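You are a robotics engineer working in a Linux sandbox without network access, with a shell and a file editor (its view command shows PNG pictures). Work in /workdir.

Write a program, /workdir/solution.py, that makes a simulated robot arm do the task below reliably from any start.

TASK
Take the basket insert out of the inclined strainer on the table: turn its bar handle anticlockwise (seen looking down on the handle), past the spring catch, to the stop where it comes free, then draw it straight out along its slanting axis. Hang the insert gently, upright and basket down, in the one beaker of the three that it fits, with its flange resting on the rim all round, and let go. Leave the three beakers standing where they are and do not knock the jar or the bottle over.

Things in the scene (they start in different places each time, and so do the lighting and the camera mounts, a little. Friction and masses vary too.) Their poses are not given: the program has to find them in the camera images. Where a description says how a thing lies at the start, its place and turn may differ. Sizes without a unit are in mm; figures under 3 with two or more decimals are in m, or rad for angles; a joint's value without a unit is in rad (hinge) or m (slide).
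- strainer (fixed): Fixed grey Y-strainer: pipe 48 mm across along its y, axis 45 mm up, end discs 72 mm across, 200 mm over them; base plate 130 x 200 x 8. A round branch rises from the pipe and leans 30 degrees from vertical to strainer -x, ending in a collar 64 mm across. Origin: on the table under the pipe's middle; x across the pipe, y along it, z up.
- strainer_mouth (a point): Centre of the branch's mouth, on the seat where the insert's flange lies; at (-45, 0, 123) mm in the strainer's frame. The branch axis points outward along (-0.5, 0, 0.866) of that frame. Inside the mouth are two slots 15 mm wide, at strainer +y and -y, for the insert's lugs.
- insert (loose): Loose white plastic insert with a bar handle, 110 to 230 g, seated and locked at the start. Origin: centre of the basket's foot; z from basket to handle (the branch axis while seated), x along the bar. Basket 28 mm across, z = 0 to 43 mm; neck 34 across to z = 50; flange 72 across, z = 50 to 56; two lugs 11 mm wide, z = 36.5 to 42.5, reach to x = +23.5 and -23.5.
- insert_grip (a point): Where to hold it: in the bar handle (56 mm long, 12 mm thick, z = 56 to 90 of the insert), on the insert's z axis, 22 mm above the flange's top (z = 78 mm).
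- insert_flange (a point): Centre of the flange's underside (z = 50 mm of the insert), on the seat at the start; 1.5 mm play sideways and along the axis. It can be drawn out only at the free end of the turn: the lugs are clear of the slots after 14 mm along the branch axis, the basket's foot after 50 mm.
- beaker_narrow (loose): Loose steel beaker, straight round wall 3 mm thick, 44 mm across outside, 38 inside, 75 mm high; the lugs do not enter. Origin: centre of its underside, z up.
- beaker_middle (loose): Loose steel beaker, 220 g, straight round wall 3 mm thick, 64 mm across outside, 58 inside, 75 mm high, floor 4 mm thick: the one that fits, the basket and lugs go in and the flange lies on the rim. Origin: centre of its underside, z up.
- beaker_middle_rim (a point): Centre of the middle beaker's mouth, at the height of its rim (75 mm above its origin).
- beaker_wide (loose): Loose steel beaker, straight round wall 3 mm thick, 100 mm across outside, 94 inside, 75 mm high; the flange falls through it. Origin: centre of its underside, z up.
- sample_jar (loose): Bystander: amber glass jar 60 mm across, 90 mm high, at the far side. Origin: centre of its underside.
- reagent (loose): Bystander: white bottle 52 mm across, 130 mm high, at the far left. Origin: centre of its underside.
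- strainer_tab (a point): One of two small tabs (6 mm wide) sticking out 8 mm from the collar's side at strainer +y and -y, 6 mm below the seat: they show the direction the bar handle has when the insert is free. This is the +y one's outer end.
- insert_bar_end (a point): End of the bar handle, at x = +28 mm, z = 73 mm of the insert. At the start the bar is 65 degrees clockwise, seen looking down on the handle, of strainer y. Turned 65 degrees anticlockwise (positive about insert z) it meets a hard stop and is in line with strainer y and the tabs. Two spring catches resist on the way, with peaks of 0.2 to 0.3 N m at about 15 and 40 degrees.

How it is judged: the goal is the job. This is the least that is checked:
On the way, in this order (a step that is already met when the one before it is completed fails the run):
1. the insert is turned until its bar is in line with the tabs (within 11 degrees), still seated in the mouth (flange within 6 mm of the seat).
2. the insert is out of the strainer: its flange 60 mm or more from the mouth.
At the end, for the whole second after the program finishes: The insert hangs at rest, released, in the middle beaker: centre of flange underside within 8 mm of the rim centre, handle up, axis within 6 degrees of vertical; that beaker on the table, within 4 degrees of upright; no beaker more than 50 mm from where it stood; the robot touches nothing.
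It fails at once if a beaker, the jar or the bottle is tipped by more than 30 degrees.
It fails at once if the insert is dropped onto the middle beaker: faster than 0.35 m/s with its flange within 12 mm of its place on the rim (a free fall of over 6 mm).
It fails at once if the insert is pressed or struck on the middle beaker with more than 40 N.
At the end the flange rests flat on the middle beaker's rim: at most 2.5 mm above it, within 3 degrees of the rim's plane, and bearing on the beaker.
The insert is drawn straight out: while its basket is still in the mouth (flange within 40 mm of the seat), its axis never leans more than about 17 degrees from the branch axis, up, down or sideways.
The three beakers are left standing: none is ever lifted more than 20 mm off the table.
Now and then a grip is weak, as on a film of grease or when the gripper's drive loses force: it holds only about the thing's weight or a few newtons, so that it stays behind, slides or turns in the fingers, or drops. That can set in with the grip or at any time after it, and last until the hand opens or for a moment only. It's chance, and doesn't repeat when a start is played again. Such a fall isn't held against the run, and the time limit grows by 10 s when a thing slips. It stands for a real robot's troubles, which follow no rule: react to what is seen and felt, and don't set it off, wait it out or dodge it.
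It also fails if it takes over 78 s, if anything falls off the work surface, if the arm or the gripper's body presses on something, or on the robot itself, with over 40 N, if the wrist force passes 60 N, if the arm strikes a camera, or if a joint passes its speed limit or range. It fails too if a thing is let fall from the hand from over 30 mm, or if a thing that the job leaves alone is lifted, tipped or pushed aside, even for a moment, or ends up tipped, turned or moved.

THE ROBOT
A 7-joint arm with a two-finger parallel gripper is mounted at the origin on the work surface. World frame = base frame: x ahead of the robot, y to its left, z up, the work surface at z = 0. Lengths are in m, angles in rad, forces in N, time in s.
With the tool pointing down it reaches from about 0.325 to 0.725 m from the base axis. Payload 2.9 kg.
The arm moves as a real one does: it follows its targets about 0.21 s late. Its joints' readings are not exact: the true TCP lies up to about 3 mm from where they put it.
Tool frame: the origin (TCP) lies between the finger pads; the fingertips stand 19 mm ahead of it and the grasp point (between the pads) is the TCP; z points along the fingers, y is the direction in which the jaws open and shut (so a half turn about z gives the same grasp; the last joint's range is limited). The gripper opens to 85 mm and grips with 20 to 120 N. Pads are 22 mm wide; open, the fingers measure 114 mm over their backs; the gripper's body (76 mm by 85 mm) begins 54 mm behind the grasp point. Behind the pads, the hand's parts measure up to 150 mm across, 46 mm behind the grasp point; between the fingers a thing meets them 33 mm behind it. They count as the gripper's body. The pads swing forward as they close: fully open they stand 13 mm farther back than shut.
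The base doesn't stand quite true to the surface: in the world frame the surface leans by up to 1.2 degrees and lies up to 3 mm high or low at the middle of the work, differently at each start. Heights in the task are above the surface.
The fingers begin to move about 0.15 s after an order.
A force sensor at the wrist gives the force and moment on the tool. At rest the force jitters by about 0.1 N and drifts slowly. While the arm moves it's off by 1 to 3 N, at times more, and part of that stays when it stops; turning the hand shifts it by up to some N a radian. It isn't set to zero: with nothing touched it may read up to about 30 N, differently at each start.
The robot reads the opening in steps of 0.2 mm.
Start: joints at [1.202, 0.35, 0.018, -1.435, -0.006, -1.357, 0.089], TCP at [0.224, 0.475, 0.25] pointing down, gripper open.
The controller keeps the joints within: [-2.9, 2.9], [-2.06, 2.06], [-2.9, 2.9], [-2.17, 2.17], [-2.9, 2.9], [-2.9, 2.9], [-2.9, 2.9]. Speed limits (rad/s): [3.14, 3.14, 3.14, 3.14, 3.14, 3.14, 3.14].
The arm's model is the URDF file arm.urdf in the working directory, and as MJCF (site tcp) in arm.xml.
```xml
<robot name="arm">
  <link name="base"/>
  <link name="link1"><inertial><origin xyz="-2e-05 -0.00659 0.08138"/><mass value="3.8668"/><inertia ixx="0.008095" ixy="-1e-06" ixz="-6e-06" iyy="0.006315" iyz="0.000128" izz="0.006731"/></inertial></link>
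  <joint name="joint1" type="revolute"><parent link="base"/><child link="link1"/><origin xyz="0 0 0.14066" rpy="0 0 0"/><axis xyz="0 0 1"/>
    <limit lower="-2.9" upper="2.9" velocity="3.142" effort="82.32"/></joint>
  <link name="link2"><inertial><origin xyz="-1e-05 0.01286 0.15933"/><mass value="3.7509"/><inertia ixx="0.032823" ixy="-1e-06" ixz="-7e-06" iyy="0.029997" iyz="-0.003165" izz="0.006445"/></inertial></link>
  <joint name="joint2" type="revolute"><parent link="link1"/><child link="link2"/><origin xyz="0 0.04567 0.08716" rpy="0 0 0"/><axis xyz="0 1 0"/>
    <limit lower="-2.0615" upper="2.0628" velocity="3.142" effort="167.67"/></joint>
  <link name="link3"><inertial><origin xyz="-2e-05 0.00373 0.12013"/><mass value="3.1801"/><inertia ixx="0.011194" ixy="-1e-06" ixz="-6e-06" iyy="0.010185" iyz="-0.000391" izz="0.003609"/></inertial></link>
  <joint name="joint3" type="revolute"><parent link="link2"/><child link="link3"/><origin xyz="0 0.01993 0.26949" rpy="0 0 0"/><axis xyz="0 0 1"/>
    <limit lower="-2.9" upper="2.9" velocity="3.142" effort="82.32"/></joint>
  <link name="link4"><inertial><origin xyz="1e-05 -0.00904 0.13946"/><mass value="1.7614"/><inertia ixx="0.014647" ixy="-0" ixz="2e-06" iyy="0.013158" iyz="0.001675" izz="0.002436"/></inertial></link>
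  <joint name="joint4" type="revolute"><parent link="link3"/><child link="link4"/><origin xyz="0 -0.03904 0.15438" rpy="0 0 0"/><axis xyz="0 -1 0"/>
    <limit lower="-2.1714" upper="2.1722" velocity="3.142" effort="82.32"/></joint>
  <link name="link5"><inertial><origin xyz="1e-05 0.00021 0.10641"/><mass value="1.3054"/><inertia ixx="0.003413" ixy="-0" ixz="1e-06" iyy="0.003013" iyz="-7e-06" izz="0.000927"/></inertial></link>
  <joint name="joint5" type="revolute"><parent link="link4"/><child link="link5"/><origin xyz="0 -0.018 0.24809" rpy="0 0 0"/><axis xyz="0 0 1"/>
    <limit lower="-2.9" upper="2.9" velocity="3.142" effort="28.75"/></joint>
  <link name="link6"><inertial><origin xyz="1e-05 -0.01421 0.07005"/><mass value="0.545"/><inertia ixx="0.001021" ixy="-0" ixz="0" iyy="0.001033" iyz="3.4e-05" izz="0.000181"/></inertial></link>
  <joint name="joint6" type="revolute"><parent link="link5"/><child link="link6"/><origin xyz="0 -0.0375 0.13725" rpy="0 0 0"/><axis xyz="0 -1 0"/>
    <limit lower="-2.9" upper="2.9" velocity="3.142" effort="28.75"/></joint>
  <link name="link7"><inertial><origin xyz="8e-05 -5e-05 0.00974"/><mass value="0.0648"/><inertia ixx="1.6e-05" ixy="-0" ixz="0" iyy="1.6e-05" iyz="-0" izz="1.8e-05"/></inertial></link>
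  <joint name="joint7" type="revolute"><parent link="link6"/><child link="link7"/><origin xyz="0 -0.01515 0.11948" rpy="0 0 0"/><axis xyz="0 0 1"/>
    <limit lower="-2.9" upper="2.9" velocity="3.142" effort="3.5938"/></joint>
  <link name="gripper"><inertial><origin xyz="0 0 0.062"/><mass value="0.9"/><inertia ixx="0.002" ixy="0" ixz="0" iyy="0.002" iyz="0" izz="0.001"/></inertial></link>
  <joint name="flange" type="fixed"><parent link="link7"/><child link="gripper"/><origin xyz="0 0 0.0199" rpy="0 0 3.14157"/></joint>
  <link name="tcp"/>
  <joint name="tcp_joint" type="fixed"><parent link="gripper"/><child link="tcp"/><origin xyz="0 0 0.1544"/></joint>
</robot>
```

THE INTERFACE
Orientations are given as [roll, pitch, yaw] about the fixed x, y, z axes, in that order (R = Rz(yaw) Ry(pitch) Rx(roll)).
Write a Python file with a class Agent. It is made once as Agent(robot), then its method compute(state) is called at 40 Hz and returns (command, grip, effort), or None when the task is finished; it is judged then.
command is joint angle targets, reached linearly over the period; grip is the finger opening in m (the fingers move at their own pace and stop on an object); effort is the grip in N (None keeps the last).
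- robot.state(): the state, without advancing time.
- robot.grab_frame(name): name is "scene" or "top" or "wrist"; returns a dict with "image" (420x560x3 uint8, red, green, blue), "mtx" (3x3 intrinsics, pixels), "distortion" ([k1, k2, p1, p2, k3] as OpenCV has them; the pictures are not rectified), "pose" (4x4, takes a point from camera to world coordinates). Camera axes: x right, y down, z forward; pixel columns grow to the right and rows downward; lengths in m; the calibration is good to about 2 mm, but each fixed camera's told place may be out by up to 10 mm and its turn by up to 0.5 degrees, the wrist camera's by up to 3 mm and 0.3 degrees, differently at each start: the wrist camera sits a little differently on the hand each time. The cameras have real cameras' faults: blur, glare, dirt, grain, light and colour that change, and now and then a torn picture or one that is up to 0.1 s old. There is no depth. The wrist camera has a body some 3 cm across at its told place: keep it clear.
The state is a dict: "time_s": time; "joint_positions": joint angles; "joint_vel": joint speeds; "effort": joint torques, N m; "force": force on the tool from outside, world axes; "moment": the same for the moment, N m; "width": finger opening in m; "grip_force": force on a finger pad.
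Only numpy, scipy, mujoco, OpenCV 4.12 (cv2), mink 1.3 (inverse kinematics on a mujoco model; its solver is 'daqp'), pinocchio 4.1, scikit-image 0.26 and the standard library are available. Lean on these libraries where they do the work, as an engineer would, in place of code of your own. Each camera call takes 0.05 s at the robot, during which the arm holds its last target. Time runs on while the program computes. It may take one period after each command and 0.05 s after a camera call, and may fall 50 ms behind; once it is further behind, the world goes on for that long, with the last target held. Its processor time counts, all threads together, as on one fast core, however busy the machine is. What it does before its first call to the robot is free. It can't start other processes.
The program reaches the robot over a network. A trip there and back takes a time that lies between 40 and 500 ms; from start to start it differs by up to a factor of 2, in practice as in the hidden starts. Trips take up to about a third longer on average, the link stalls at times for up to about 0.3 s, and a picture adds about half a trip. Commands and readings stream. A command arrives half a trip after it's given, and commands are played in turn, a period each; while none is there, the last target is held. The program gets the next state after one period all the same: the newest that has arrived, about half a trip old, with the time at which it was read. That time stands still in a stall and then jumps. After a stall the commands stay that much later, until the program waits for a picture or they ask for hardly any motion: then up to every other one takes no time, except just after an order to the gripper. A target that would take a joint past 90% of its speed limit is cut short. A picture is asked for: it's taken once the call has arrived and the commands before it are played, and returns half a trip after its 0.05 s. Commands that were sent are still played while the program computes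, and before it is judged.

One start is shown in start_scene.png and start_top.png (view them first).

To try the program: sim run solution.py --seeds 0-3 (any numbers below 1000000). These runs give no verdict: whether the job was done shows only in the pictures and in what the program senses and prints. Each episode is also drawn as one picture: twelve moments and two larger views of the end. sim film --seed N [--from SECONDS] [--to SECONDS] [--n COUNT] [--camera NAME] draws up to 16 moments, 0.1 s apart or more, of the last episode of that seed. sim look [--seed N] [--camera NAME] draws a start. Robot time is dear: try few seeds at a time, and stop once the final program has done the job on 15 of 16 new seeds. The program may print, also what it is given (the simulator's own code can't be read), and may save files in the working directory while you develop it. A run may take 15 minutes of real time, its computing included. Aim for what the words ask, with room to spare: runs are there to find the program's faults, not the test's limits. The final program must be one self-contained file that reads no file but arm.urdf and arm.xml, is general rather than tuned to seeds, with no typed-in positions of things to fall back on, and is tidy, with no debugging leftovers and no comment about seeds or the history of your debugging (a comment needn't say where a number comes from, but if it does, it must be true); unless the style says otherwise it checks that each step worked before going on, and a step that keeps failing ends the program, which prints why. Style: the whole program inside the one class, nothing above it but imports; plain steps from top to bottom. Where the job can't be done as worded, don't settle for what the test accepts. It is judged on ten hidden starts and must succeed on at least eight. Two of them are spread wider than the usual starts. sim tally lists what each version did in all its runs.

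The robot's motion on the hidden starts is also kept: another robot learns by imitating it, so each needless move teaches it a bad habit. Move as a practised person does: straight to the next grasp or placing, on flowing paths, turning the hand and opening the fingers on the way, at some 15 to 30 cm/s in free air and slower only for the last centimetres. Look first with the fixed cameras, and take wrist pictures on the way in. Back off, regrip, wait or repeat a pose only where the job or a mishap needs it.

View /workdir/start_scene.png

View /workdir/start_top.png

```bash
cd /workdir; ls -la; cat arm.xml; sim --help; sim run --help; sim look --help; sim film --help; nproc; python -V
```

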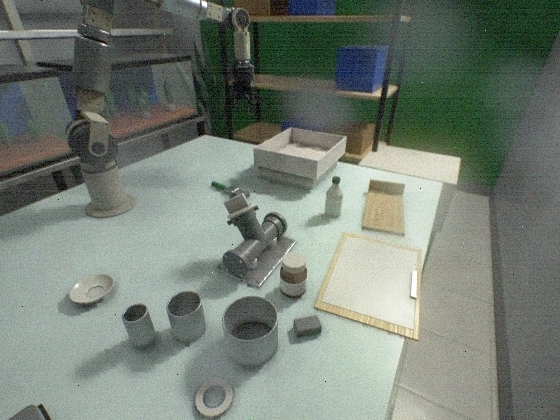

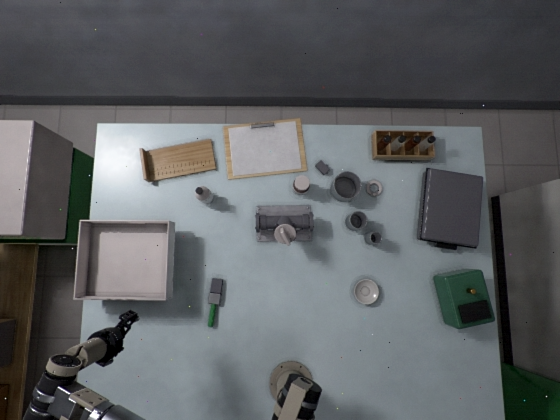

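```text
total 764
drwxr-xr-x  3 agent agent   4096 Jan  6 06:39 .
drwxr-xr-x 23 root  root    4096 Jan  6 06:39 ..
-rw-r--r--  1 agent agent   3473 Jan  1  1970 arm.urdf
-rw-r--r--  1 agent agent   2418 Jan  1  1970 arm.xml
drwxr-xr-x  2 agent agent   4096 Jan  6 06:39 pics
-rw-r--r--  1 agent agent 476525 Jan  1  1970 start_scene.png
-rw-r--r--  1 agent agent 279748 Jan  1  1970 start_top.png
<mujoco model="arm">
  <compiler angle="radian" eulerseq="XYZ"/>
  <worldbody>
    <body name="link1" pos="0 0 0.14066" euler="0 0 0">
      <joint name="joint1" axis="0 0 1" range="-2.9 2.9" armature="0.444"/>
      <inertial pos="-2e-05 -0.00659 0.08138" mass="3.8668" fullinertia="0.008095 0.006315 0.006731 -1e-06 -6e-06 0.000128"/>
      <body name="link2" pos="0 0.04567 0.08716" euler="0 0 0">
        <joint name="joint2" axis="0 1 0" range="-2.0615 2.0628" armature="0.883"/>
        <inertial pos="-1e-05 0.01286 0.15933" mass="3.7509" fullinertia="0.032823 0.029997 0.006445 -1e-06 -7e-06 -0.003165"/>
        <body name="link3" pos="0 0.01993 0.26949" euler="0 0 0">
          <joint name="joint3" axis="0 0 1" range="-2.9 2.9" armature="0.227"/>
          <inertial pos="-2e-05 0.00373 0.12013" mass="3.1801" fullinertia="0.011194 0.010185 0.003609 -1e-06 -6e-06 -0.000391"/>
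          <body name="link4" pos="0 -0.03904 0.15438" euler="0 0 0">
            <joint name="joint4" axis="0 -1 0" range="-2.1714 2.1722" armature="0.268"/>
            <inertial pos="1e-05 -0.00904 0.13946" mass="1.7614" fullinertia="0.014647 0.013158 0.002436 -0 2e-06 0.001675"/>
            <body name="link5" pos="0 -0.018 0.24809" euler="0 0 0">
              <joint name="joint5" axis="0 0 1" range="-2.9 2.9" armature="0.0389"/>
              <inertial pos="1e-05 0.00021 0.10641" mass="1.3054" fullinertia="0.003413 0.003013 0.000927 -0 1e-06 -7e-06"/>
              <body name="link6" pos="0 -0.0375 0.13725" euler="0 0 0">
                <joint name="joint6" axis="0 -1 0" range="-2.9 2.9" armature="0.0378"/>
                <inertial pos="1e-05 -0.01421 0.07005" mass="0.545" fullinertia="0.001021 0.001033 0.000181 -0 0 3.4e-05"/>
                <body name="link7" pos="0 -0.01515 0.11948" euler="0 0 0">
                  <joint name="joint7" axis="0 0 1" range="-2.9 2.9" armature="0.00314"/>
                  <inertial pos="8e-05 -5e-05 0.00974" mass="0.0648" fullinertia="1.6e-05 1.6e-05 1.8e-05 -0 0 -0"/>
                  <body name="gripper" pos="0 0 0.0199" euler="0 0 3.14157">
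                    <inertial pos="0 0 0.062" mass="0.9" diaginertia="0.002 0.002 0.001"/>
                    <site name="tcp" pos="0 0 0.1544"/>
                  </body>
                </body>
              </body>
            </body>
          </body>
        </body>
      </body>
    </body>
  </worldbody>
</mujoco>usage: sim [-h] {run,look,film,tally} ...

positional arguments:
  {run,look,film,tally}

options:
  -h, --help            show this help message and exit
usage: sim run [-h] [--seeds SEEDS] [--film] program

positional arguments:
  program

options:
  -h, --help     show this help message and exit
  --seeds SEEDS
  --film
usage: sim look [-h] [--seed SEED] [--camera CAMERA]

options:
  -h, --help       show this help message and exit
  --seed SEED
  --camera CAMERA
usage: sim film [-h] [--seed SEED] [--from START] [--to STOP] [--n N]
                [--camera CAMERA]

options:
  -h, --help       show this help message and exit
  --seed SEED
  --from START
  --to STOP
  --n N
  --camera CAMERA
4
Python 3.13.15
```

```bash
cd /workdir; sim look --seed 1; sim look --seed 2 --camera top; sim look --seed 2 --camera wrist; ls pics; sim tally
```

```text
picture: /workdir/pics/look_1.png
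picture: /workdir/pics/look_2.png
picture: /workdir/pics/look_3.png
look_1.png
look_2.png
look_3.png
no runs yet
```

View /workdir/pics/look_1.png

View /workdir/pics/look_2.png

View /workdir/pics/look_3.png

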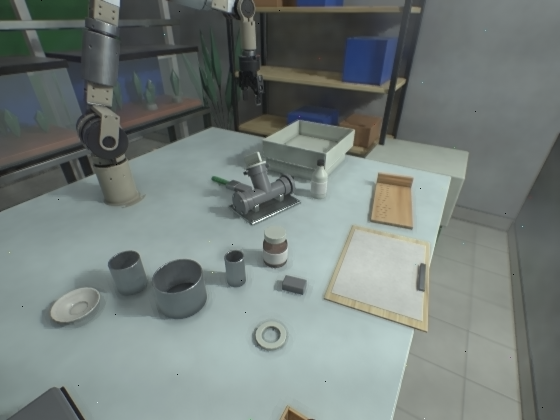

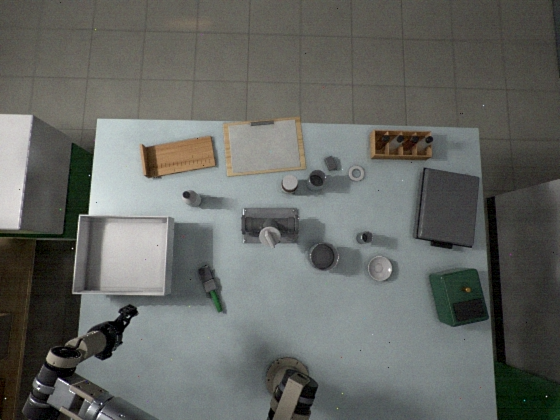

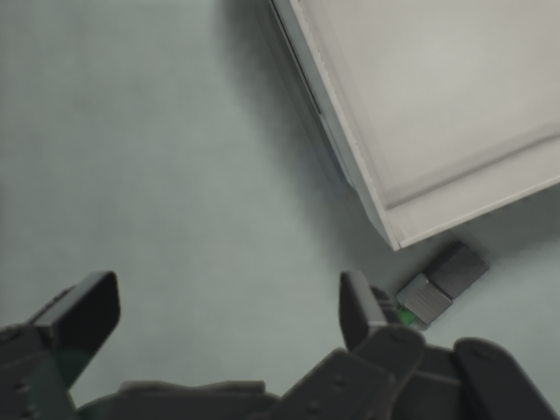

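```bash
cd /workdir; mkdir -p dev data; cat > dev/probe.py <<'E'
import numpy as np, pickle, time, os
class Agent:
    def __init__(s, robot):
        s.r=robot; s.n=0
    def compute(s, st):
        out={'st':st,'fr':[]}
        print(st)
        for n in ['top','scene','wrist','top','scene']:
            f=s.r.grab_frame(n); out['fr'].append((n,f)); print(n, s.r.state()['time_s'], list(f.keys()))
        k=len([x for x in os.listdir('/workdir/data') if x.startswith('p')])
        pickle.dump(out,open('/workdir/data/p%d_%d.pkl'%(k,os.getpid()),'wb'))
        return None
E
time sim run dev/probe.py --seeds 0-5; ls data pics
```

```text
seed 0: ran (3.72 s)
  peaks (forces smoothed over 0.04 s; joint_speed as a share of its limit): {'wrist_N': 0.85, 'joint_speed': 0.01}
  printed:
    {'time_s': 0.0, 'joint_positions': array([ 1.20095163,  0.35488202,  0.02235097, -1.44145627, -0.00583432,
           -1.35580002,  0.09091408]), 'joint_vel': array([-4.24111424e-03, -1.42031696e-03, -3.04304809e-03, -5.99031296e-06,
            1.24498382e-03,  5.71088217e-03,  5.99963237e-04]), 'effort': array([-8.23611969e-02, -2.35888565e+01, -1.21521771e+00,  1.22752278e+01,
           -2.24771452e+00, -7.95358864e-02,  5.03153799e-03]), 'force': array([  3.63980967,   6.96898468, -11.67134386]), 'moment': array([ 0.16130252, -0.21235835, -0.07894466]), 'grip_force': 0.0, 'width': 0.085405}
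    top 0.3333 ['image', 'mtx', 'distortion', 'pose']
    scene 0.825 ['image', 'mtx', 'distortion', 'pose']
    wrist 1.3083 ['image', 'mtx', 'distortion', 'pose']
    top 1.775 ['image', 'mtx', 'distortion', 'pose']
    scene 2.2667 ['image', 'mtx', 'distortion', 'pose']
seed 1: ran (2.8 s)
  peaks (forces smoothed over 0.04 s; joint_speed as a share of its limit): {'wrist_N': 0.38, 'joint_speed': 0.0}
  printed:
    {'time_s': 0.0, 'joint_positions': array([ 1.20577206e+00,  3.49792877e-01,  2.22053761e-02, -1.43475833e+00,
           -1.20989899e-03, -1.35693803e+00,  9.10644650e-02]), 'joint_vel': array([-0.00676505, -0.00045677,  0.00489443,  0.00411029,  0.003124  ,
            0.00405667,  0.00152028]), 'effort': array([-4.21220755e-01, -3.49019983e+01, -1.69134174e+00,  1.73085502e+01,
           -1.12122627e+00,  4.79965539e-02,  4.94339594e-03]), 'force': array([ 1.03041252, -6.66279424, -3.01012805]), 'moment': array([-0.06674821,  0.01802976, -0.08408288]), 'grip_force': 0.0, 'width': 0.085405}
    top 0.225 ['image', 'mtx', 'distortion', 'pose']
    scene 0.5 ['image', 'mtx', 'distortion', 'pose']
    wrist 0.7917 ['image', 'mtx', 'distortion', 'pose']
    top 1.075 ['image', 'mtx', 'distortion', 'pose']
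    scene 1.425 ['image', 'mtx', 'distortion', 'pose']
seed 2: ran (3.36 s)
  peaks (forces smoothed over 0.04 s; joint_speed as a share of its limit): {'wrist_N': 0.01, 'joint_speed': 0.0}
  printed:
    {'time_s': 0.0, 'joint_positions': array([ 1.19884689,  0.34982842,  0.02223532, -1.44132314, -0.00615441,
           -1.35567969,  0.0908097 ]), 'joint_vel': array([ 2.42691715e-03,  7.57199990e-05,  2.16275968e-03, -3.25479769e-03,
            1.72126249e-03,  1.46120562e-03,  1.35894474e-04]), 'effort': array([-8.68139016e-04, -3.56629162e+01, -1.55512901e+00,  1.22916838e+01,
           -2.06865284e+00, -9.12671300e-02, -8.46773625e-04]), 'force': array([ -0.27237813,  -2.52327041, -10.02110363]), 'moment': array([ 0.10174975,  0.13485868, -0.03842644]), 'grip_force': 0.0, 'width': 0.085405}
    top 0.275 ['image', 'mtx', 'distortion', 'pose']
    scene 0.6667 ['image', 'mtx', 'distortion', 'pose']
    wrist 1.0667 ['image', 'mtx', 'distortion', 'pose']
    top 1.5333 ['image', 'mtx', 'distortion', 'pose']
    scene 1.9333 ['image', 'mtx', 'distortion', 'pose']
seed 3: ran (3.32 s)
  peaks (forces smoothed over 0.04 s; joint_speed as a share of its limit): {'wrist_N': 0.41, 'joint_speed': 0.0}
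  printed:
    {'time_s': 0.0, 'joint_positions': array([ 1.19770129e+00,  3.49782131e-01,  2.22536464e-02, -1.43475312e+00,
           -9.87010248e-04, -1.35564075e+00,  9.13114450e-02]), 'joint_vel': array([-0.00858575,  0.00159854, -0.00652329, -0.00070734, -0.0022679 ,
           -0.00107699,  0.00056034]), 'effort': array([ 1.81938806e-01, -3.55688473e+01, -9.85782415e-01,  1.71710851e+01,
           -1.13974748e+00, -8.97998546e-02,  6.08082103e-03]), 'force': array([3.29519359, 0.0058805 , 0.34509486]), 'moment': array([-0.00064209, -0.04791744, -0.02815726]), 'grip_force': 0.0, 'width': 0.085405}
    top 0.3 ['image', 'mtx', 'distortion', 'pose']
    scene 0.6917 ['image', 'mtx', 'distortion', 'pose']
    wrist 1.05 ['image', 'mtx', 'distortion', 'pose']
    top 1.5083 ['image', 'mtx', 'distortion', 'pose']
    scene 1.875 ['image', 'mtx', 'distortion', 'pose']
seed 4: ran (2.96 s)
  peaks (forces smoothed over 0.04 s; joint_speed as a share of its limit): {'wrist_N': 0.35, 'joint_speed': 0.0}
  printed:
    {'time_s': 0.0, 'joint_positions': array([ 1.20613041,  0.3546923 ,  0.02237566, -1.4347619 , -0.00637341,
           -1.35891343,  0.09104674]), 'joint_vel': array([-5.94186241e-03, -1.27861604e-03, -4.73717221e-03,  1.61816920e-03,
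           -9.74887678e-04, -5.31402111e-04, -9.52736563e-05]), 'effort': array([-2.88778779e-01, -2.32852142e+01, -1.25409154e+00,  1.72646514e+01,
           -2.05099840e+00,  2.49708244e-02, -2.18192260e-03]), 'force': array([-8.22268971, -0.70513152, -2.47723721]), 'moment': array([ 0.01856326,  0.24658618, -0.08217337]), 'grip_force': 0.0, 'width': 0.085405}
    top 0.25 ['image', 'mtx', 'distortion', 'pose']
    scene 0.6333 ['image', 'mtx', 'distortion', 'pose']
    wrist 0.9583 ['image', 'mtx', 'distortion', 'pose']
    top 1.2583 ['image', 'mtx', 'distortion', 'pose']
    scene 1.55 ['image', 'mtx', 'distortion', 'pose']
seed 5: ran (3.02 s)
  peaks (forces smoothed over 0.04 s; joint_speed as a share of its limit): {'wrist_N': 0.01, 'joint_speed': 0.0}
  printed:
    {'time_s': 0.0, 'joint_positions': array([ 1.20431771,  0.34980134,  0.02231256, -1.43476212, -0.00615018,
           -1.35563936,  0.09099822]), 'joint_vel': array([-0.00185509, -0.00413604,  0.00116997,  0.00065775,  0.00131109,
           -0.00489449, -0.00226093]), 'effort': array([-4.63719785e-01, -3.57668823e+01, -1.24619203e+00,  1.71823929e+01,
           -2.08522140e+00, -1.06361735e-01,  7.21954304e-03]), 'force': array([ 1.58361181, -8.19287353, -1.60597818]), 'moment': array([-0.49416703, -0.159073  ,  0.34318191]), 'grip_force': 0.0, 'width': 0.085405}
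    top 0.4 ['image', 'mtx', 'distortion', 'pose']
    scene 0.7167 ['image', 'mtx', 'distortion', 'pose']
    wrist 1.0167 ['image', 'mtx', 'distortion', 'pose']
    top 1.325 ['image', 'mtx', 'distortion', 'pose']
    scene 1.6333 ['image', 'mtx', 'distortion', 'pose']
6 run
data:
p0_1108.pkl
p1_1107.pkl
p2_1106.pkl
p3_1110.pkl
p4_2063.pkl
p5_2066.pkl

pics:
look_1.png
look_2.png
look_3.png

real	0m23.814s
user	0m0.039s
sys	0m0.007s
```

```bash
cd /workdir; cat > dev/kin.py <<'E'
import mujoco, numpy as np
m=mujoco.MjModel.from_xml_path('/workdir/arm.xml'); d=mujoco.MjData(m)
def fk(q):
    d.qpos[:]=q; mujoco.mj_kinematics(m,d); T=np.eye(4); T[:3,:3]=d.site_xmat[0].reshape(3,3); T[:3,3]=d.site_xpos[0]; return T
E
cat > dev/v1.py <<'E'
import pickle,glob,numpy as np,cv2
from kin import *
np.set_printoptions(precision=4,suppress=True,linewidth=150)
tops=[];sc=[]
for i,f in enumerate(sorted(glob.glob('/workdir/data/p*.pkl'))):
    o=pickle.load(open(f,'rb'))
    for n,fr in o['fr'][:3]:
        if i<2: print(n,fr['mtx'][[0,1,0,1],[0,1,2,2]],fr['distortion']);print(fr['pose'])
        if n=='wrist': print(np.linalg.inv(fk(o['st']['joint_positions']))@fr['pose'])
    tops.append(cv2.resize(o['fr'][0][1]['image'][140:310,190:430],None,fx=3,fy=3,interpolation=cv2.INTER_CUBIC))
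    sc.append(cv2.resize(o['fr'][1][1]['image'][130:390,40:400],None,fx=2,fy=2,interpolation=cv2.INTER_CUBIC))
print(fk(o['st']['joint_positions']))
for nm,l in(('t',tops),('s',sc)):
    cv2.imwrite('/workdir/pics/%s.png'%nm,np.vstack([np.hstack(l[i:i+2]) for i in(0,2,4)])[...,::-1])
E
cd dev; python v1.py
```

View /workdir/pics/t.png

View /workdir/pics/s.png

```text
top [342.6325 342.2387 279.8675 208.6337] [-0.0539  0.0591 -0.0008  0.0007 -0.0192]
[[-0.02   -0.9922  0.1231  0.4489]
 [-0.9998  0.0204  0.0022  0.0535]
 [-0.0047 -0.123  -0.9924  1.2667]
 [ 0.      0.      0.      1.    ]]
scene [305.0833 305.0833 279.7917 209.7917] [0. 0. 0. 0. 0.]
[[ 0.8643  0.2626 -0.4289  0.9192]
 [ 0.5029 -0.4616  0.7308 -0.5069]
 [-0.0061 -0.8473 -0.5311  0.5128]
 [ 0.      0.      0.      1.    ]]
wrist [369.3667 369.3667 276.9333 209.6167] [0.043 0.    0.    0.    0.   ]
[[ 0.9068 -0.4052 -0.1166  0.264 ]
 [-0.4216 -0.8748 -0.2387  0.5306]
 [-0.0053  0.2656 -0.9641  0.3741]
 [ 0.      0.      0.      1.    ]]
[[-0.0002 -0.9642 -0.2652  0.0672]
 [ 1.     -0.0005  0.001   0.0181]
 [-0.0011 -0.2652  0.9642 -0.1245]
 [ 0.      0.      0.      1.    ]]
top [342.6325 342.2387 279.8675 208.6337] [-0.0539  0.0591 -0.0008  0.0007 -0.0192]
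[[ 0.0138 -0.99    0.1401  0.4384]
 [-0.9998 -0.0153 -0.01    0.0495]
 [ 0.012  -0.1399 -0.9901  1.2731]
 [ 0.      0.      0.      1.    ]]
scene [305.0833 305.0833 279.7917 209.7917] [0. 0. 0. 0. 0.]
[[ 0.8515  0.2949 -0.4335  0.9223]
 [ 0.5242 -0.4934  0.6941 -0.4853]
 [-0.0091 -0.8183 -0.5747  0.535 ]
 [ 0.      0.      0.      1.    ]]
wrist [369.3667 369.3667 276.9333 209.6167] [0.043 0.    0.    0.    0.   ]
[[ 0.9043 -0.4112 -0.1152  0.2682]
 [-0.427  -0.8706 -0.2444  0.5271]
 [ 0.0002  0.2702 -0.9628  0.3717]
 [ 0.      0.      0.      1.    ]]
[[-0.0007 -0.9642 -0.2651  0.0672]
 [ 1.     -0.001   0.0011  0.0184]
 [-0.0013 -0.2651  0.9642 -0.1245]
 [ 0.      0.      0.      1.    ]]
[[-0.0006 -0.9642 -0.2651  0.0673]
 [ 1.     -0.0009  0.001   0.0183]
 [-0.0012 -0.2651  0.9642 -0.1246]
 [ 0.      0.      0.      1.    ]]
[[-0.0005 -0.9643 -0.2648  0.0673]
 [ 1.     -0.001   0.0019  0.0185]
 [-0.0021 -0.2648  0.9643 -0.1247]
 [ 0.      0.      0.      1.    ]]
[[-0.0008 -0.9642 -0.2651  0.0673]
 [ 1.     -0.0011  0.001   0.0184]
 [-0.0013 -0.2651  0.9642 -0.1245]
 [ 0.      0.      0.      1.    ]]
[[-0.0007 -0.9642 -0.265   0.0673]
 [ 1.     -0.001   0.0011  0.0184]
 [-0.0013 -0.265   0.9642 -0.1246]
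 [ 0.      0.      0.      1.    ]]
[[ 0.4216  0.9068 -0.001   0.2207]
 [ 0.9068 -0.4216  0.0019  0.4771]
 [ 0.0013 -0.0018 -1.      0.25  ]
 [ 0.      0.      0.      1.    ]]
```

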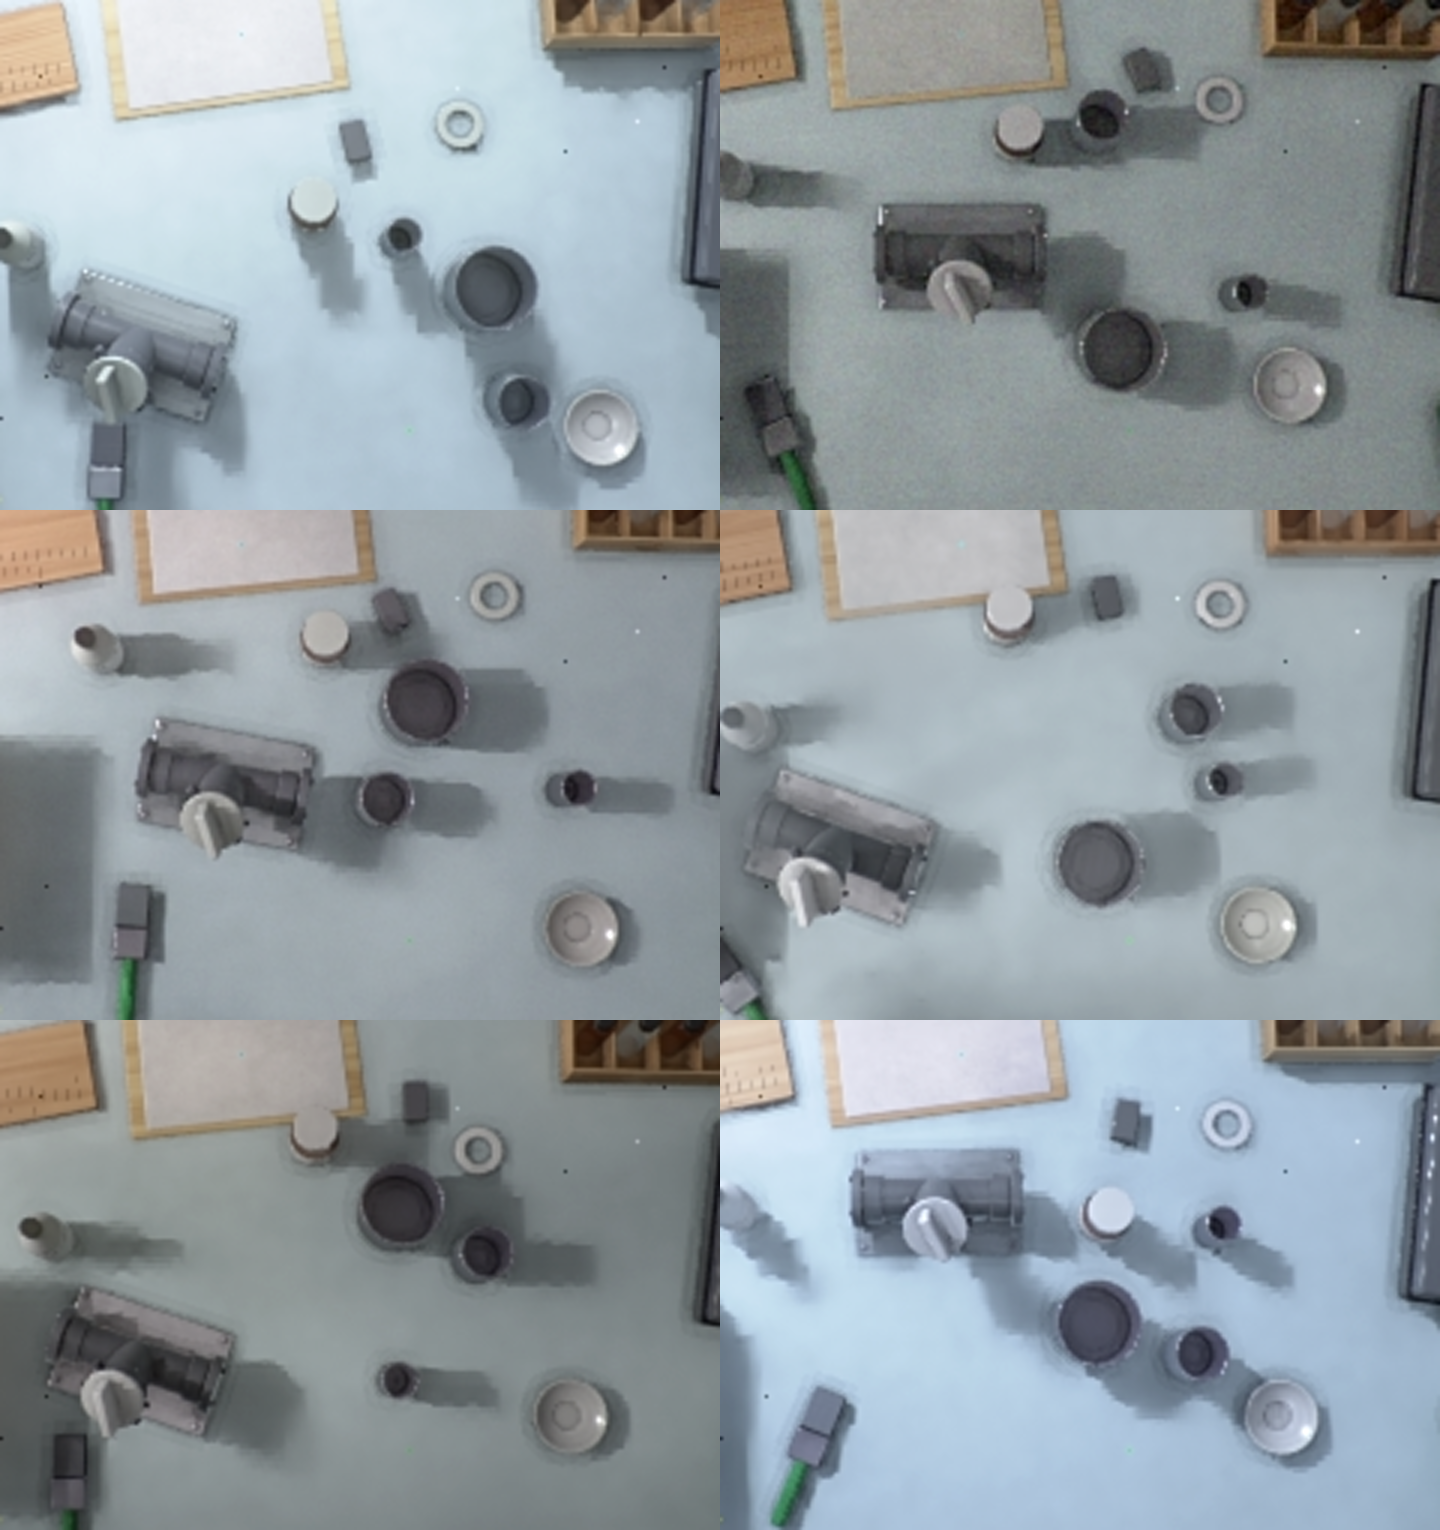

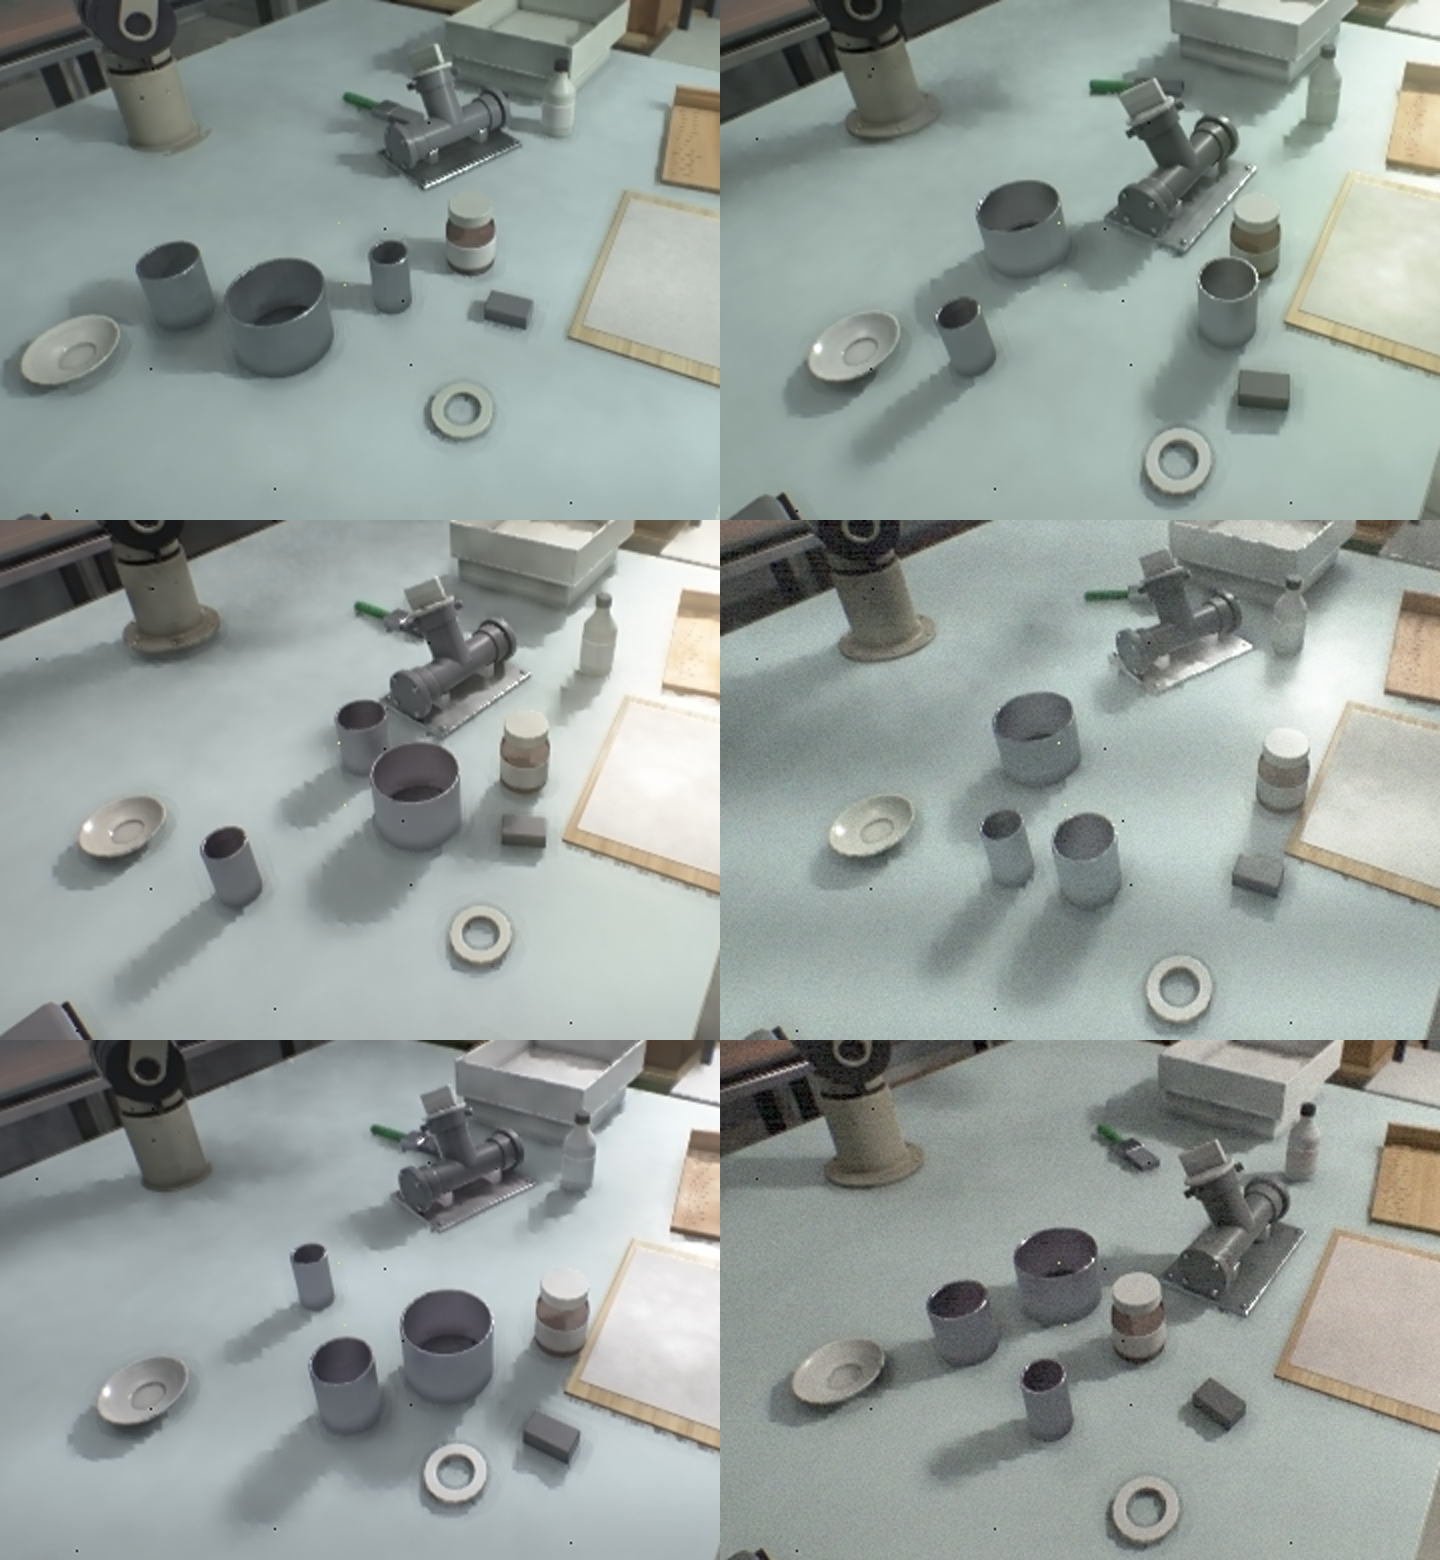

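```bash
cd /workdir/dev; cat > v2.py <<'E'
import pickle,glob,numpy as np,cv2
from kin import *
l=[]
for i,f in enumerate(sorted(glob.glob('/workdir/data/p*.pkl'))):
    o=pickle.load(open(f,'rb')); fr=o['fr'][2][1]
    C=np.linalg.inv(fr['pose'])@fk(o['st']['joint_positions'])
    im=(255*(fr['image']/255.)**0.6).astype(np.uint8)
    im=cv2.resize(im,None,fx=3,fy=3,interpolation=cv2.INTER_CUBIC)
    for s in(1,-1):
        P=np.array([[.011,s*.0427,-.0315],[.011,s*.0427,.006],[-.011,s*.0427,.006],[.011,s*.0427,.006],[.011,s*.0507,.006]])
        uv=cv2.projectPoints(P,cv2.Rodrigues(C[:3,:3])[0],C[:3,3],fr['mtx'],fr['distortion'])[0][:,0]
        cv2.polylines(im,[np.int32((uv+.5)*3)],False,(255,0,0),1)
    l.append(im[750:1150,:1400])
cv2.imwrite('../pics/t.png',np.vstack(l[:4])[...,::-1])
E
python v2.py
```

View /workdir/pics/t.png

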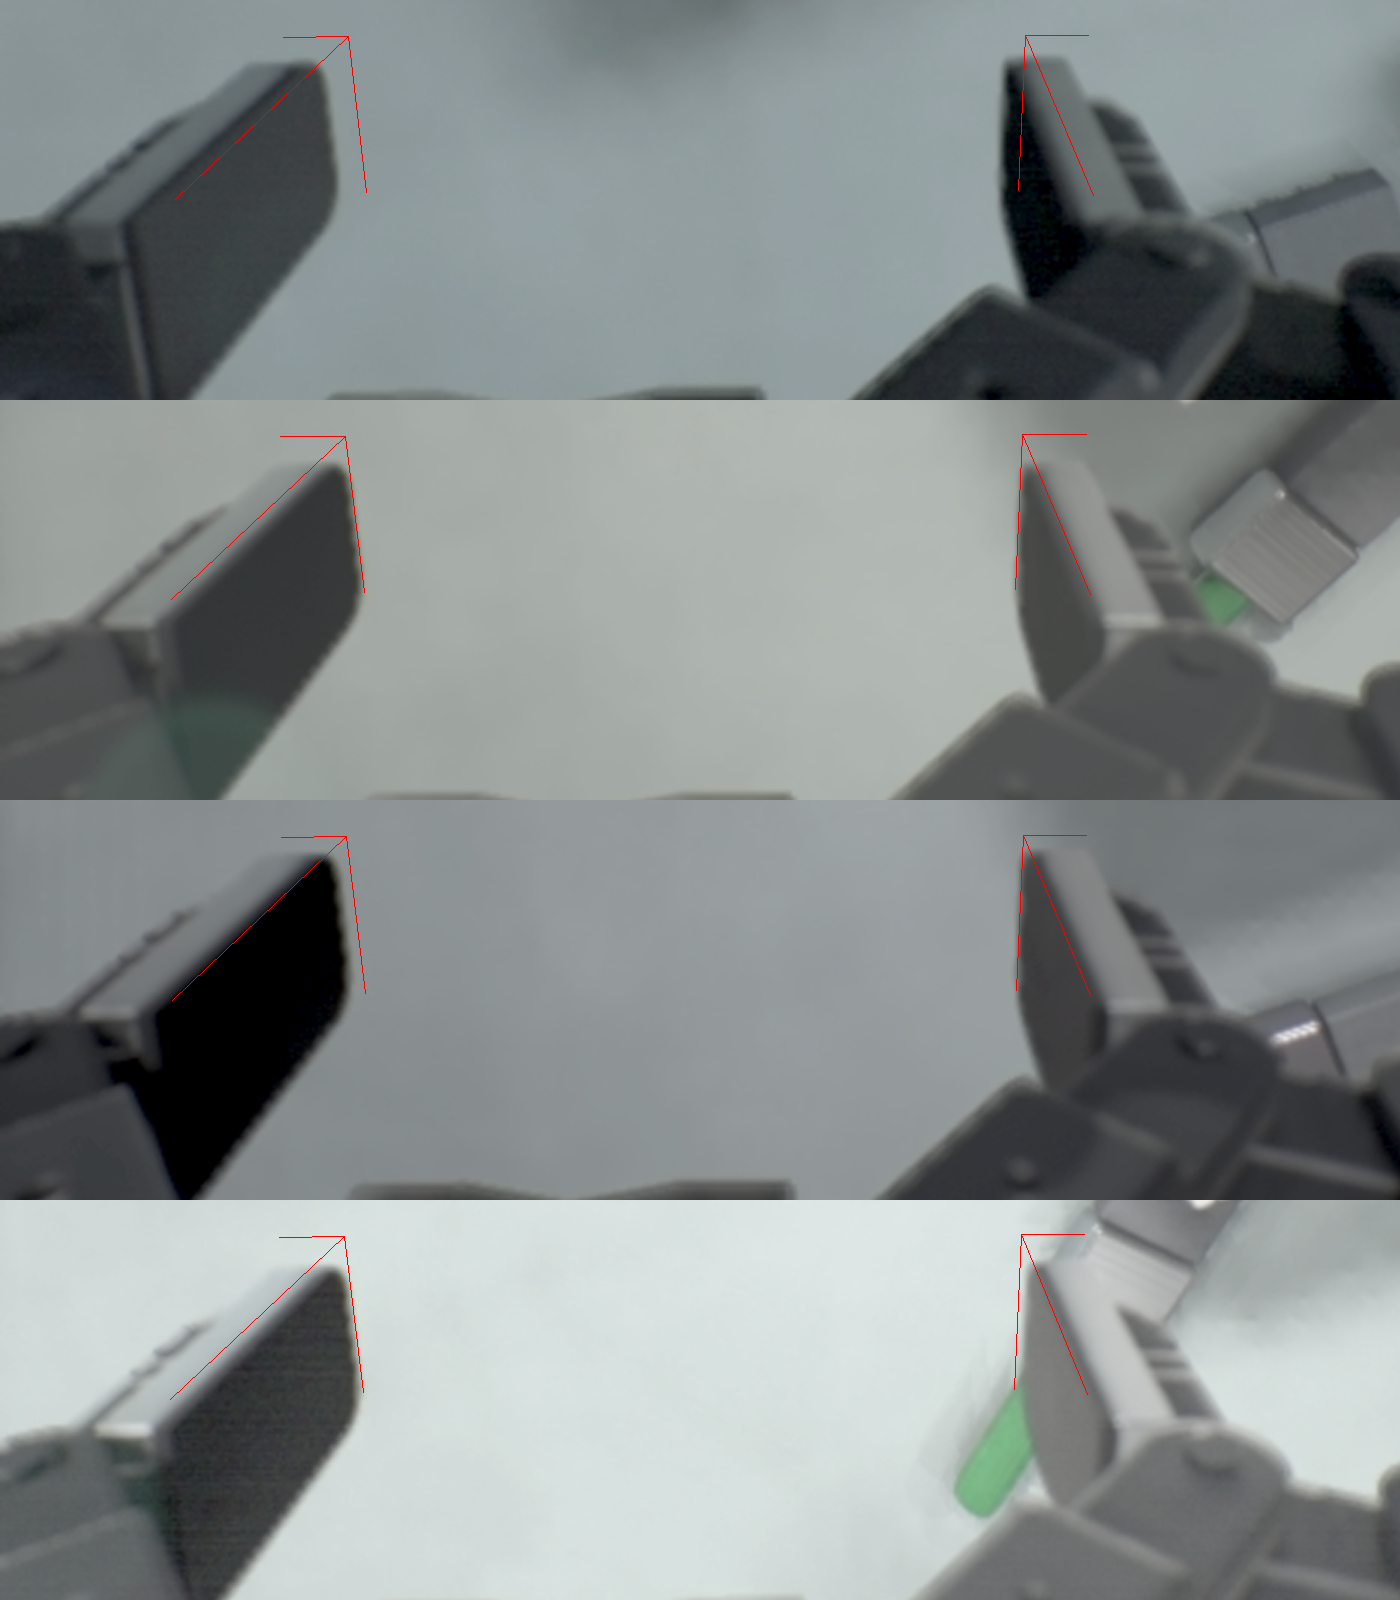

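```bash
cd /workdir/dev; cat > c1.py <<'E'
import pickle,glob,numpy as np,cv2,time
from scipy import ndimage
CELL=.003
XS=np.arange(.2,.88,CELL);YS=np.arange(-.55,.5,CELL)
def project(fr,P):
    c=(P-fr['pose'][:3,3])@fr['pose'][:3,:3]
    x,y=c[...,0]/c[...,2],c[...,1]/c[...,2];k1,k2,p1,p2,k3=fr['distortion'];r=x*x+y*y
    s=1+r*(k1+r*(k2+r*k3));K=fr['mtx']
    return np.stack([K[0,0]*(x*s+2*p1*x*y+p2*(r+2*x*x))+K[0,2],K[1,1]*(y*s+p1*(r+2*y*y)+2*p2*x*y)+K[1,2]],-1)
def plan(fr,z):
    X,Y=np.meshgrid(XS,YS,indexing='ij');uv=project(fr,np.stack([X,Y,X*0+z],-1)).astype(np.float32)
    g=np.log(cv2.medianBlur(fr['image'],3).astype(np.float32).mean(2)+20)
    g=cv2.GaussianBlur(cv2.remap(g,uv,None,cv2.INTER_LINEAR,borderMode=cv2.BORDER_REPLICATE),(0,0),.8)
    gx,gy=np.gradient(g);n=np.sqrt(gx*gx+gy*gy+.03**2)
    return gx/n,gy/n
def corr(field,pts,nrm,signed=True):
    h=int(np.abs(pts).max()/CELL)+2;ij=np.round(pts/CELL).astype(int)+h
    gx,gy=field
    if signed: pairs=((gx,nrm[:,0]),(gy,nrm[:,1]))
    else: pairs=((gx*gx-gy*gy,nrm[:,0]**2-nrm[:,1]**2),(2*gx*gy,2*nrm[:,0]*nrm[:,1]))
    s=0
    for f,w in pairs:
        k=np.zeros((2*h+1,2*h+1),np.float32);np.add.at(k,tuple(ij.T),w/len(w));s=s+cv2.filter2D(f,-1,k,borderType=cv2.BORDER_CONSTANT)
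    return s
a=np.linspace(0,2*np.pi,72,endpoint=False);U=np.c_[np.cos(a),np.sin(a)]
def peaks(s,n):
    m=(s==ndimage.maximum_filter(s,15));ij=np.argwhere(m);v=s[m];o=np.argsort(-v)[:n]
    return [(round(XS[ij[k,0]],3).item(),round(YS[ij[k,1]],3).item(),round(float(v[k]),2)) for k in o]
if __name__=='__main__':
  for f in sorted(glob.glob('/workdir/data/p*.pkl')):
    o=pickle.load(open(f,'rb'));top,sc=o['fr'][0][1],o['fr'][1][1];t=time.time()
    ft,fs=plan(top,.075),plan(sc,.075)
    print(f)
    for R in(.022,.032,.05):
        st=corr(ft,U*(R-.001),U);ss=corr(fs,U*(R-.002),U)
        print(' ',R,peaks(st,3),peaks(ss,3),peaks(st+ndimage.maximum_filter(ss,15),3))
    f0,f1,f2=plan(top,.006),plan(top,.045),plan(top,.128)
    def seg(p,q,n):
        p,q=np.array(p),np.array(q);k=int(np.linalg.norm(q-p)/.003);return np.c_[np.linspace(p,q,k),np.tile(n,(k,1))]
    pl=np.vstack([seg((s*.065,-.1),(s*.065,.1),(s,0)) for s in(1,-1)]+[seg((-.065,s*.1),(.065,s*.1),(0,s)) for s in(1,-1)])
    res=[]
    for yaw in np.radians(np.arange(-60,61,5)):
        Rz=np.array([[np.cos(yaw),np.sin(yaw)],[-np.sin(yaw),np.cos(yaw)]])
        s=corr(f0,pl[:,:2]@Rz,pl[:,2:]@Rz)*2+ndimage.maximum_filter(corr(f2,(U*[.031,.036]+[-.048,0])@Rz,-U@Rz),3)
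        res.append(s)
    res=np.array(res);p=peaks(res.max(0),3);print(' str',p,-60+5*np.unravel_index(res.argmax(),res.shape)[0],time.time()-t)
E
OMP_NUM_THREADS=1 python c1.py
```

```text
/workdir/data/p0_1108.pkl
  0.022 [(0.563, -0.097, 0.95), (0.365, -0.223, 0.92), (0.668, -0.046, 0.73)] [(0.572, -0.118, 0.98), (0.536, -0.238, 0.81), (0.725, -0.13, 0.75)] [(0.563, -0.097, 1.93), (0.365, -0.223, 1.58), (0.515, -0.226, 1.49)]
  0.032 [(0.365, -0.229, 0.92), (0.551, -0.094, 0.73), (0.431, 0.293, 0.7)] [(0.374, -0.244, 0.98), (0.632, -0.04, 0.84), (0.725, -0.133, 0.83)] [(0.365, -0.229, 1.9), (0.551, -0.094, 1.34), (0.653, -0.046, 1.32)]
  0.05 [(0.5, -0.202, 0.94), (0.395, 0.155, 0.68), (0.383, -0.22, 0.61)] [(0.509, -0.22, 0.95), (0.563, -0.262, 0.75), (0.791, 0.428, 0.65)] [(0.5, -0.202, 1.89), (0.395, 0.155, 1.06), (0.383, -0.22, 0.97)]
 str [(0.794, 0.401, 1.53), (0.74, -0.397, 1.36), (0.443, 0.215, 1.26)] 10 0.8704936504364014
/workdir/data/p1_1107.pkl
  0.022 [(0.713, -0.091, 0.96), (0.512, -0.268, 0.93), (0.842, -0.325, 0.79)] [(0.509, -0.271, 0.97), (0.344, 0.161, 0.82), (0.809, -0.211, 0.8)] [(0.512, -0.268, 1.9), (0.713, -0.091, 1.56), (0.842, -0.325, 1.47)]
  0.032 [(0.722, -0.094, 0.94), (0.776, -0.151, 0.91), (0.38, 0.293, 0.82)] [(0.707, -0.094, 0.93), (0.341, 0.164, 0.84), (0.806, -0.199, 0.84)] [(0.722, -0.094, 1.87), (0.683, -0.04, 1.44), (0.515, -0.256, 1.32)]
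  0.05 [(0.44, -0.115, 0.84), (0.701, -0.097, 0.68), (0.569, 0.017, 0.65)] [(0.437, -0.121, 0.95), (0.575, -0.037, 0.59), (0.494, -0.247, 0.59)] [(0.44, -0.115, 1.79), (0.701, -0.091, 1.1), (0.569, 0.017, 1.05)]
 str [(0.557, 0.071, 2.16), (0.326, 0.35, 1.37), (0.455, -0.322, 1.29)] 0 0.8098733425140381
/workdir/data/p2_1106.pkl
  0.022 [(0.506, -0.301, 0.94), (0.467, 0.038, 0.78), (0.497, 0.092, 0.77)] [(0.512, -0.298, 0.98), (0.755, -0.151, 0.85), (0.623, -0.145, 0.77)] [(0.506, -0.301, 1.92), (0.497, 0.092, 1.43), (0.842, -0.331, 1.42)]
  0.032 [(0.488, -0.076, 0.88), (0.356, 0.206, 0.83), (0.71, -0.085, 0.8)] [(0.494, -0.079, 0.96), (0.692, -0.028, 0.8), (0.71, -0.064, 0.79)] [(0.488, -0.076, 1.83), (0.71, -0.085, 1.59), (0.356, 0.206, 1.46)]
  0.05 [(0.596, -0.112, 0.92), (0.341, -0.313, 0.78), (0.506, 0.044, 0.59)] [(0.608, -0.121, 0.88), (0.65, -0.175, 0.76), (0.65, -0.25, 0.66)] [(0.596, -0.112, 1.81), (0.476, -0.079, 0.95), (0.473, 0.08, 0.9)]
 str [(0.506, 0.11, 1.5), (0.863, -0.46, 1.18), (0.809, 0.374, 1.15)] -10 0.7980296611785889
/workdir/data/p3_1110.pkl
  0.022 [(0.53, -0.232, 0.94), (0.605, -0.196, 0.89), (0.743, -0.1, 0.81)] [(0.515, -0.232, 0.97), (0.275, 0.215, 0.83), (0.773, -0.172, 0.82)] [(0.53, -0.232, 1.91), (0.605, -0.196, 1.47), (0.848, -0.325, 1.47)]
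  0.032 [(0.611, -0.199, 0.92), (0.743, -0.109, 0.88), (0.335, 0.347, 0.83)] [(0.596, -0.199, 0.97), (0.77, -0.154, 0.82), (0.728, -0.007, 0.77)] [(0.611, -0.199, 1.89), (0.743, -0.103, 1.4), (0.521, -0.226, 1.28)]
  0.05 [(0.437, -0.079, 0.94), (0.365, -0.274, 0.6), (0.458, 0.146, 0.56)] [(0.416, -0.082, 0.94), (0.482, -0.136, 0.67), (0.491, -0.214, 0.58)] [(0.437, -0.079, 1.88), (0.455, -0.154, 1.02), (0.437, 0.116, 1.01)]
 str [(0.47, 0.224, 1.24), (0.446, 0.173, 1.14), (0.818, 0.383, 1.1)] -20 0.8503990173339844
/workdir/data/p4_2063.pkl
  0.022 [(0.425, -0.088, 0.96), (0.572, -0.193, 0.89), (0.437, 0.2, 0.87)] [(0.413, -0.085, 0.98), (0.539, 0.203, 0.79), (0.794, -0.181, 0.79)] [(0.425, -0.088, 1.94), (0.437, 0.2, 1.56), (0.572, -0.193, 1.54)]
  0.032 [(0.572, -0.196, 0.88), (0.752, -0.124, 0.85), (0.335, 0.281, 0.84)] [(0.569, -0.193, 0.97), (0.791, -0.166, 0.82), (0.743, -0.046, 0.81)] [(0.572, -0.196, 1.85), (0.335, 0.281, 1.45), (0.752, -0.118, 1.41)]
  0.05 [(0.62, -0.088, 0.92), (0.383, -0.301, 0.71), (0.821, -0.457, 0.59)] [(0.629, -0.091, 0.98), (0.668, -0.142, 0.84), (0.785, 0.446, 0.67)] [(0.62, -0.088, 1.9), (0.416, 0.194, 1.05), (0.572, -0.196, 0.96)]
 str [(0.8, 0.374, 1.29), (0.455, 0.224, 1.25), (0.419, 0.128, 1.22)] 10 0.8177862167358398
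/workdir/data/p5_2066.pkl
  0.022 [(0.59, -0.232, 0.96), (0.44, -0.193, 0.94), (0.704, -0.127, 0.78)] [(0.599, -0.241, 0.97), (0.617, 0.08, 0.79), (0.587, 0.449, 0.77)] [(0.59, -0.232, 1.93), (0.44, -0.196, 1.65), (0.836, -0.322, 1.52)]
  0.032 [(0.443, -0.202, 0.94), (0.707, -0.127, 0.85), (0.38, 0.227, 0.83)] [(0.446, -0.208, 0.97), (0.755, -0.19, 0.92), (0.443, 0.14, 0.79)] [(0.443, -0.202, 1.91), (0.584, -0.223, 1.35), (0.587, 0.149, 1.31)]
  0.05 [(0.479, -0.082, 0.93), (0.635, 0.038, 0.61), (0.806, -0.337, 0.57)] [(0.482, -0.091, 0.94), (0.785, 0.446, 0.78), (0.539, -0.148, 0.74)] [(0.479, -0.082, 1.87), (0.599, 0.149, 1.1), (0.563, -0.16, 1.05)]
 str [(0.632, 0.101, 2.32), (0.806, 0.383, 1.28), (0.41, -0.265, 1.19)] 0 0.8592832088470459
```

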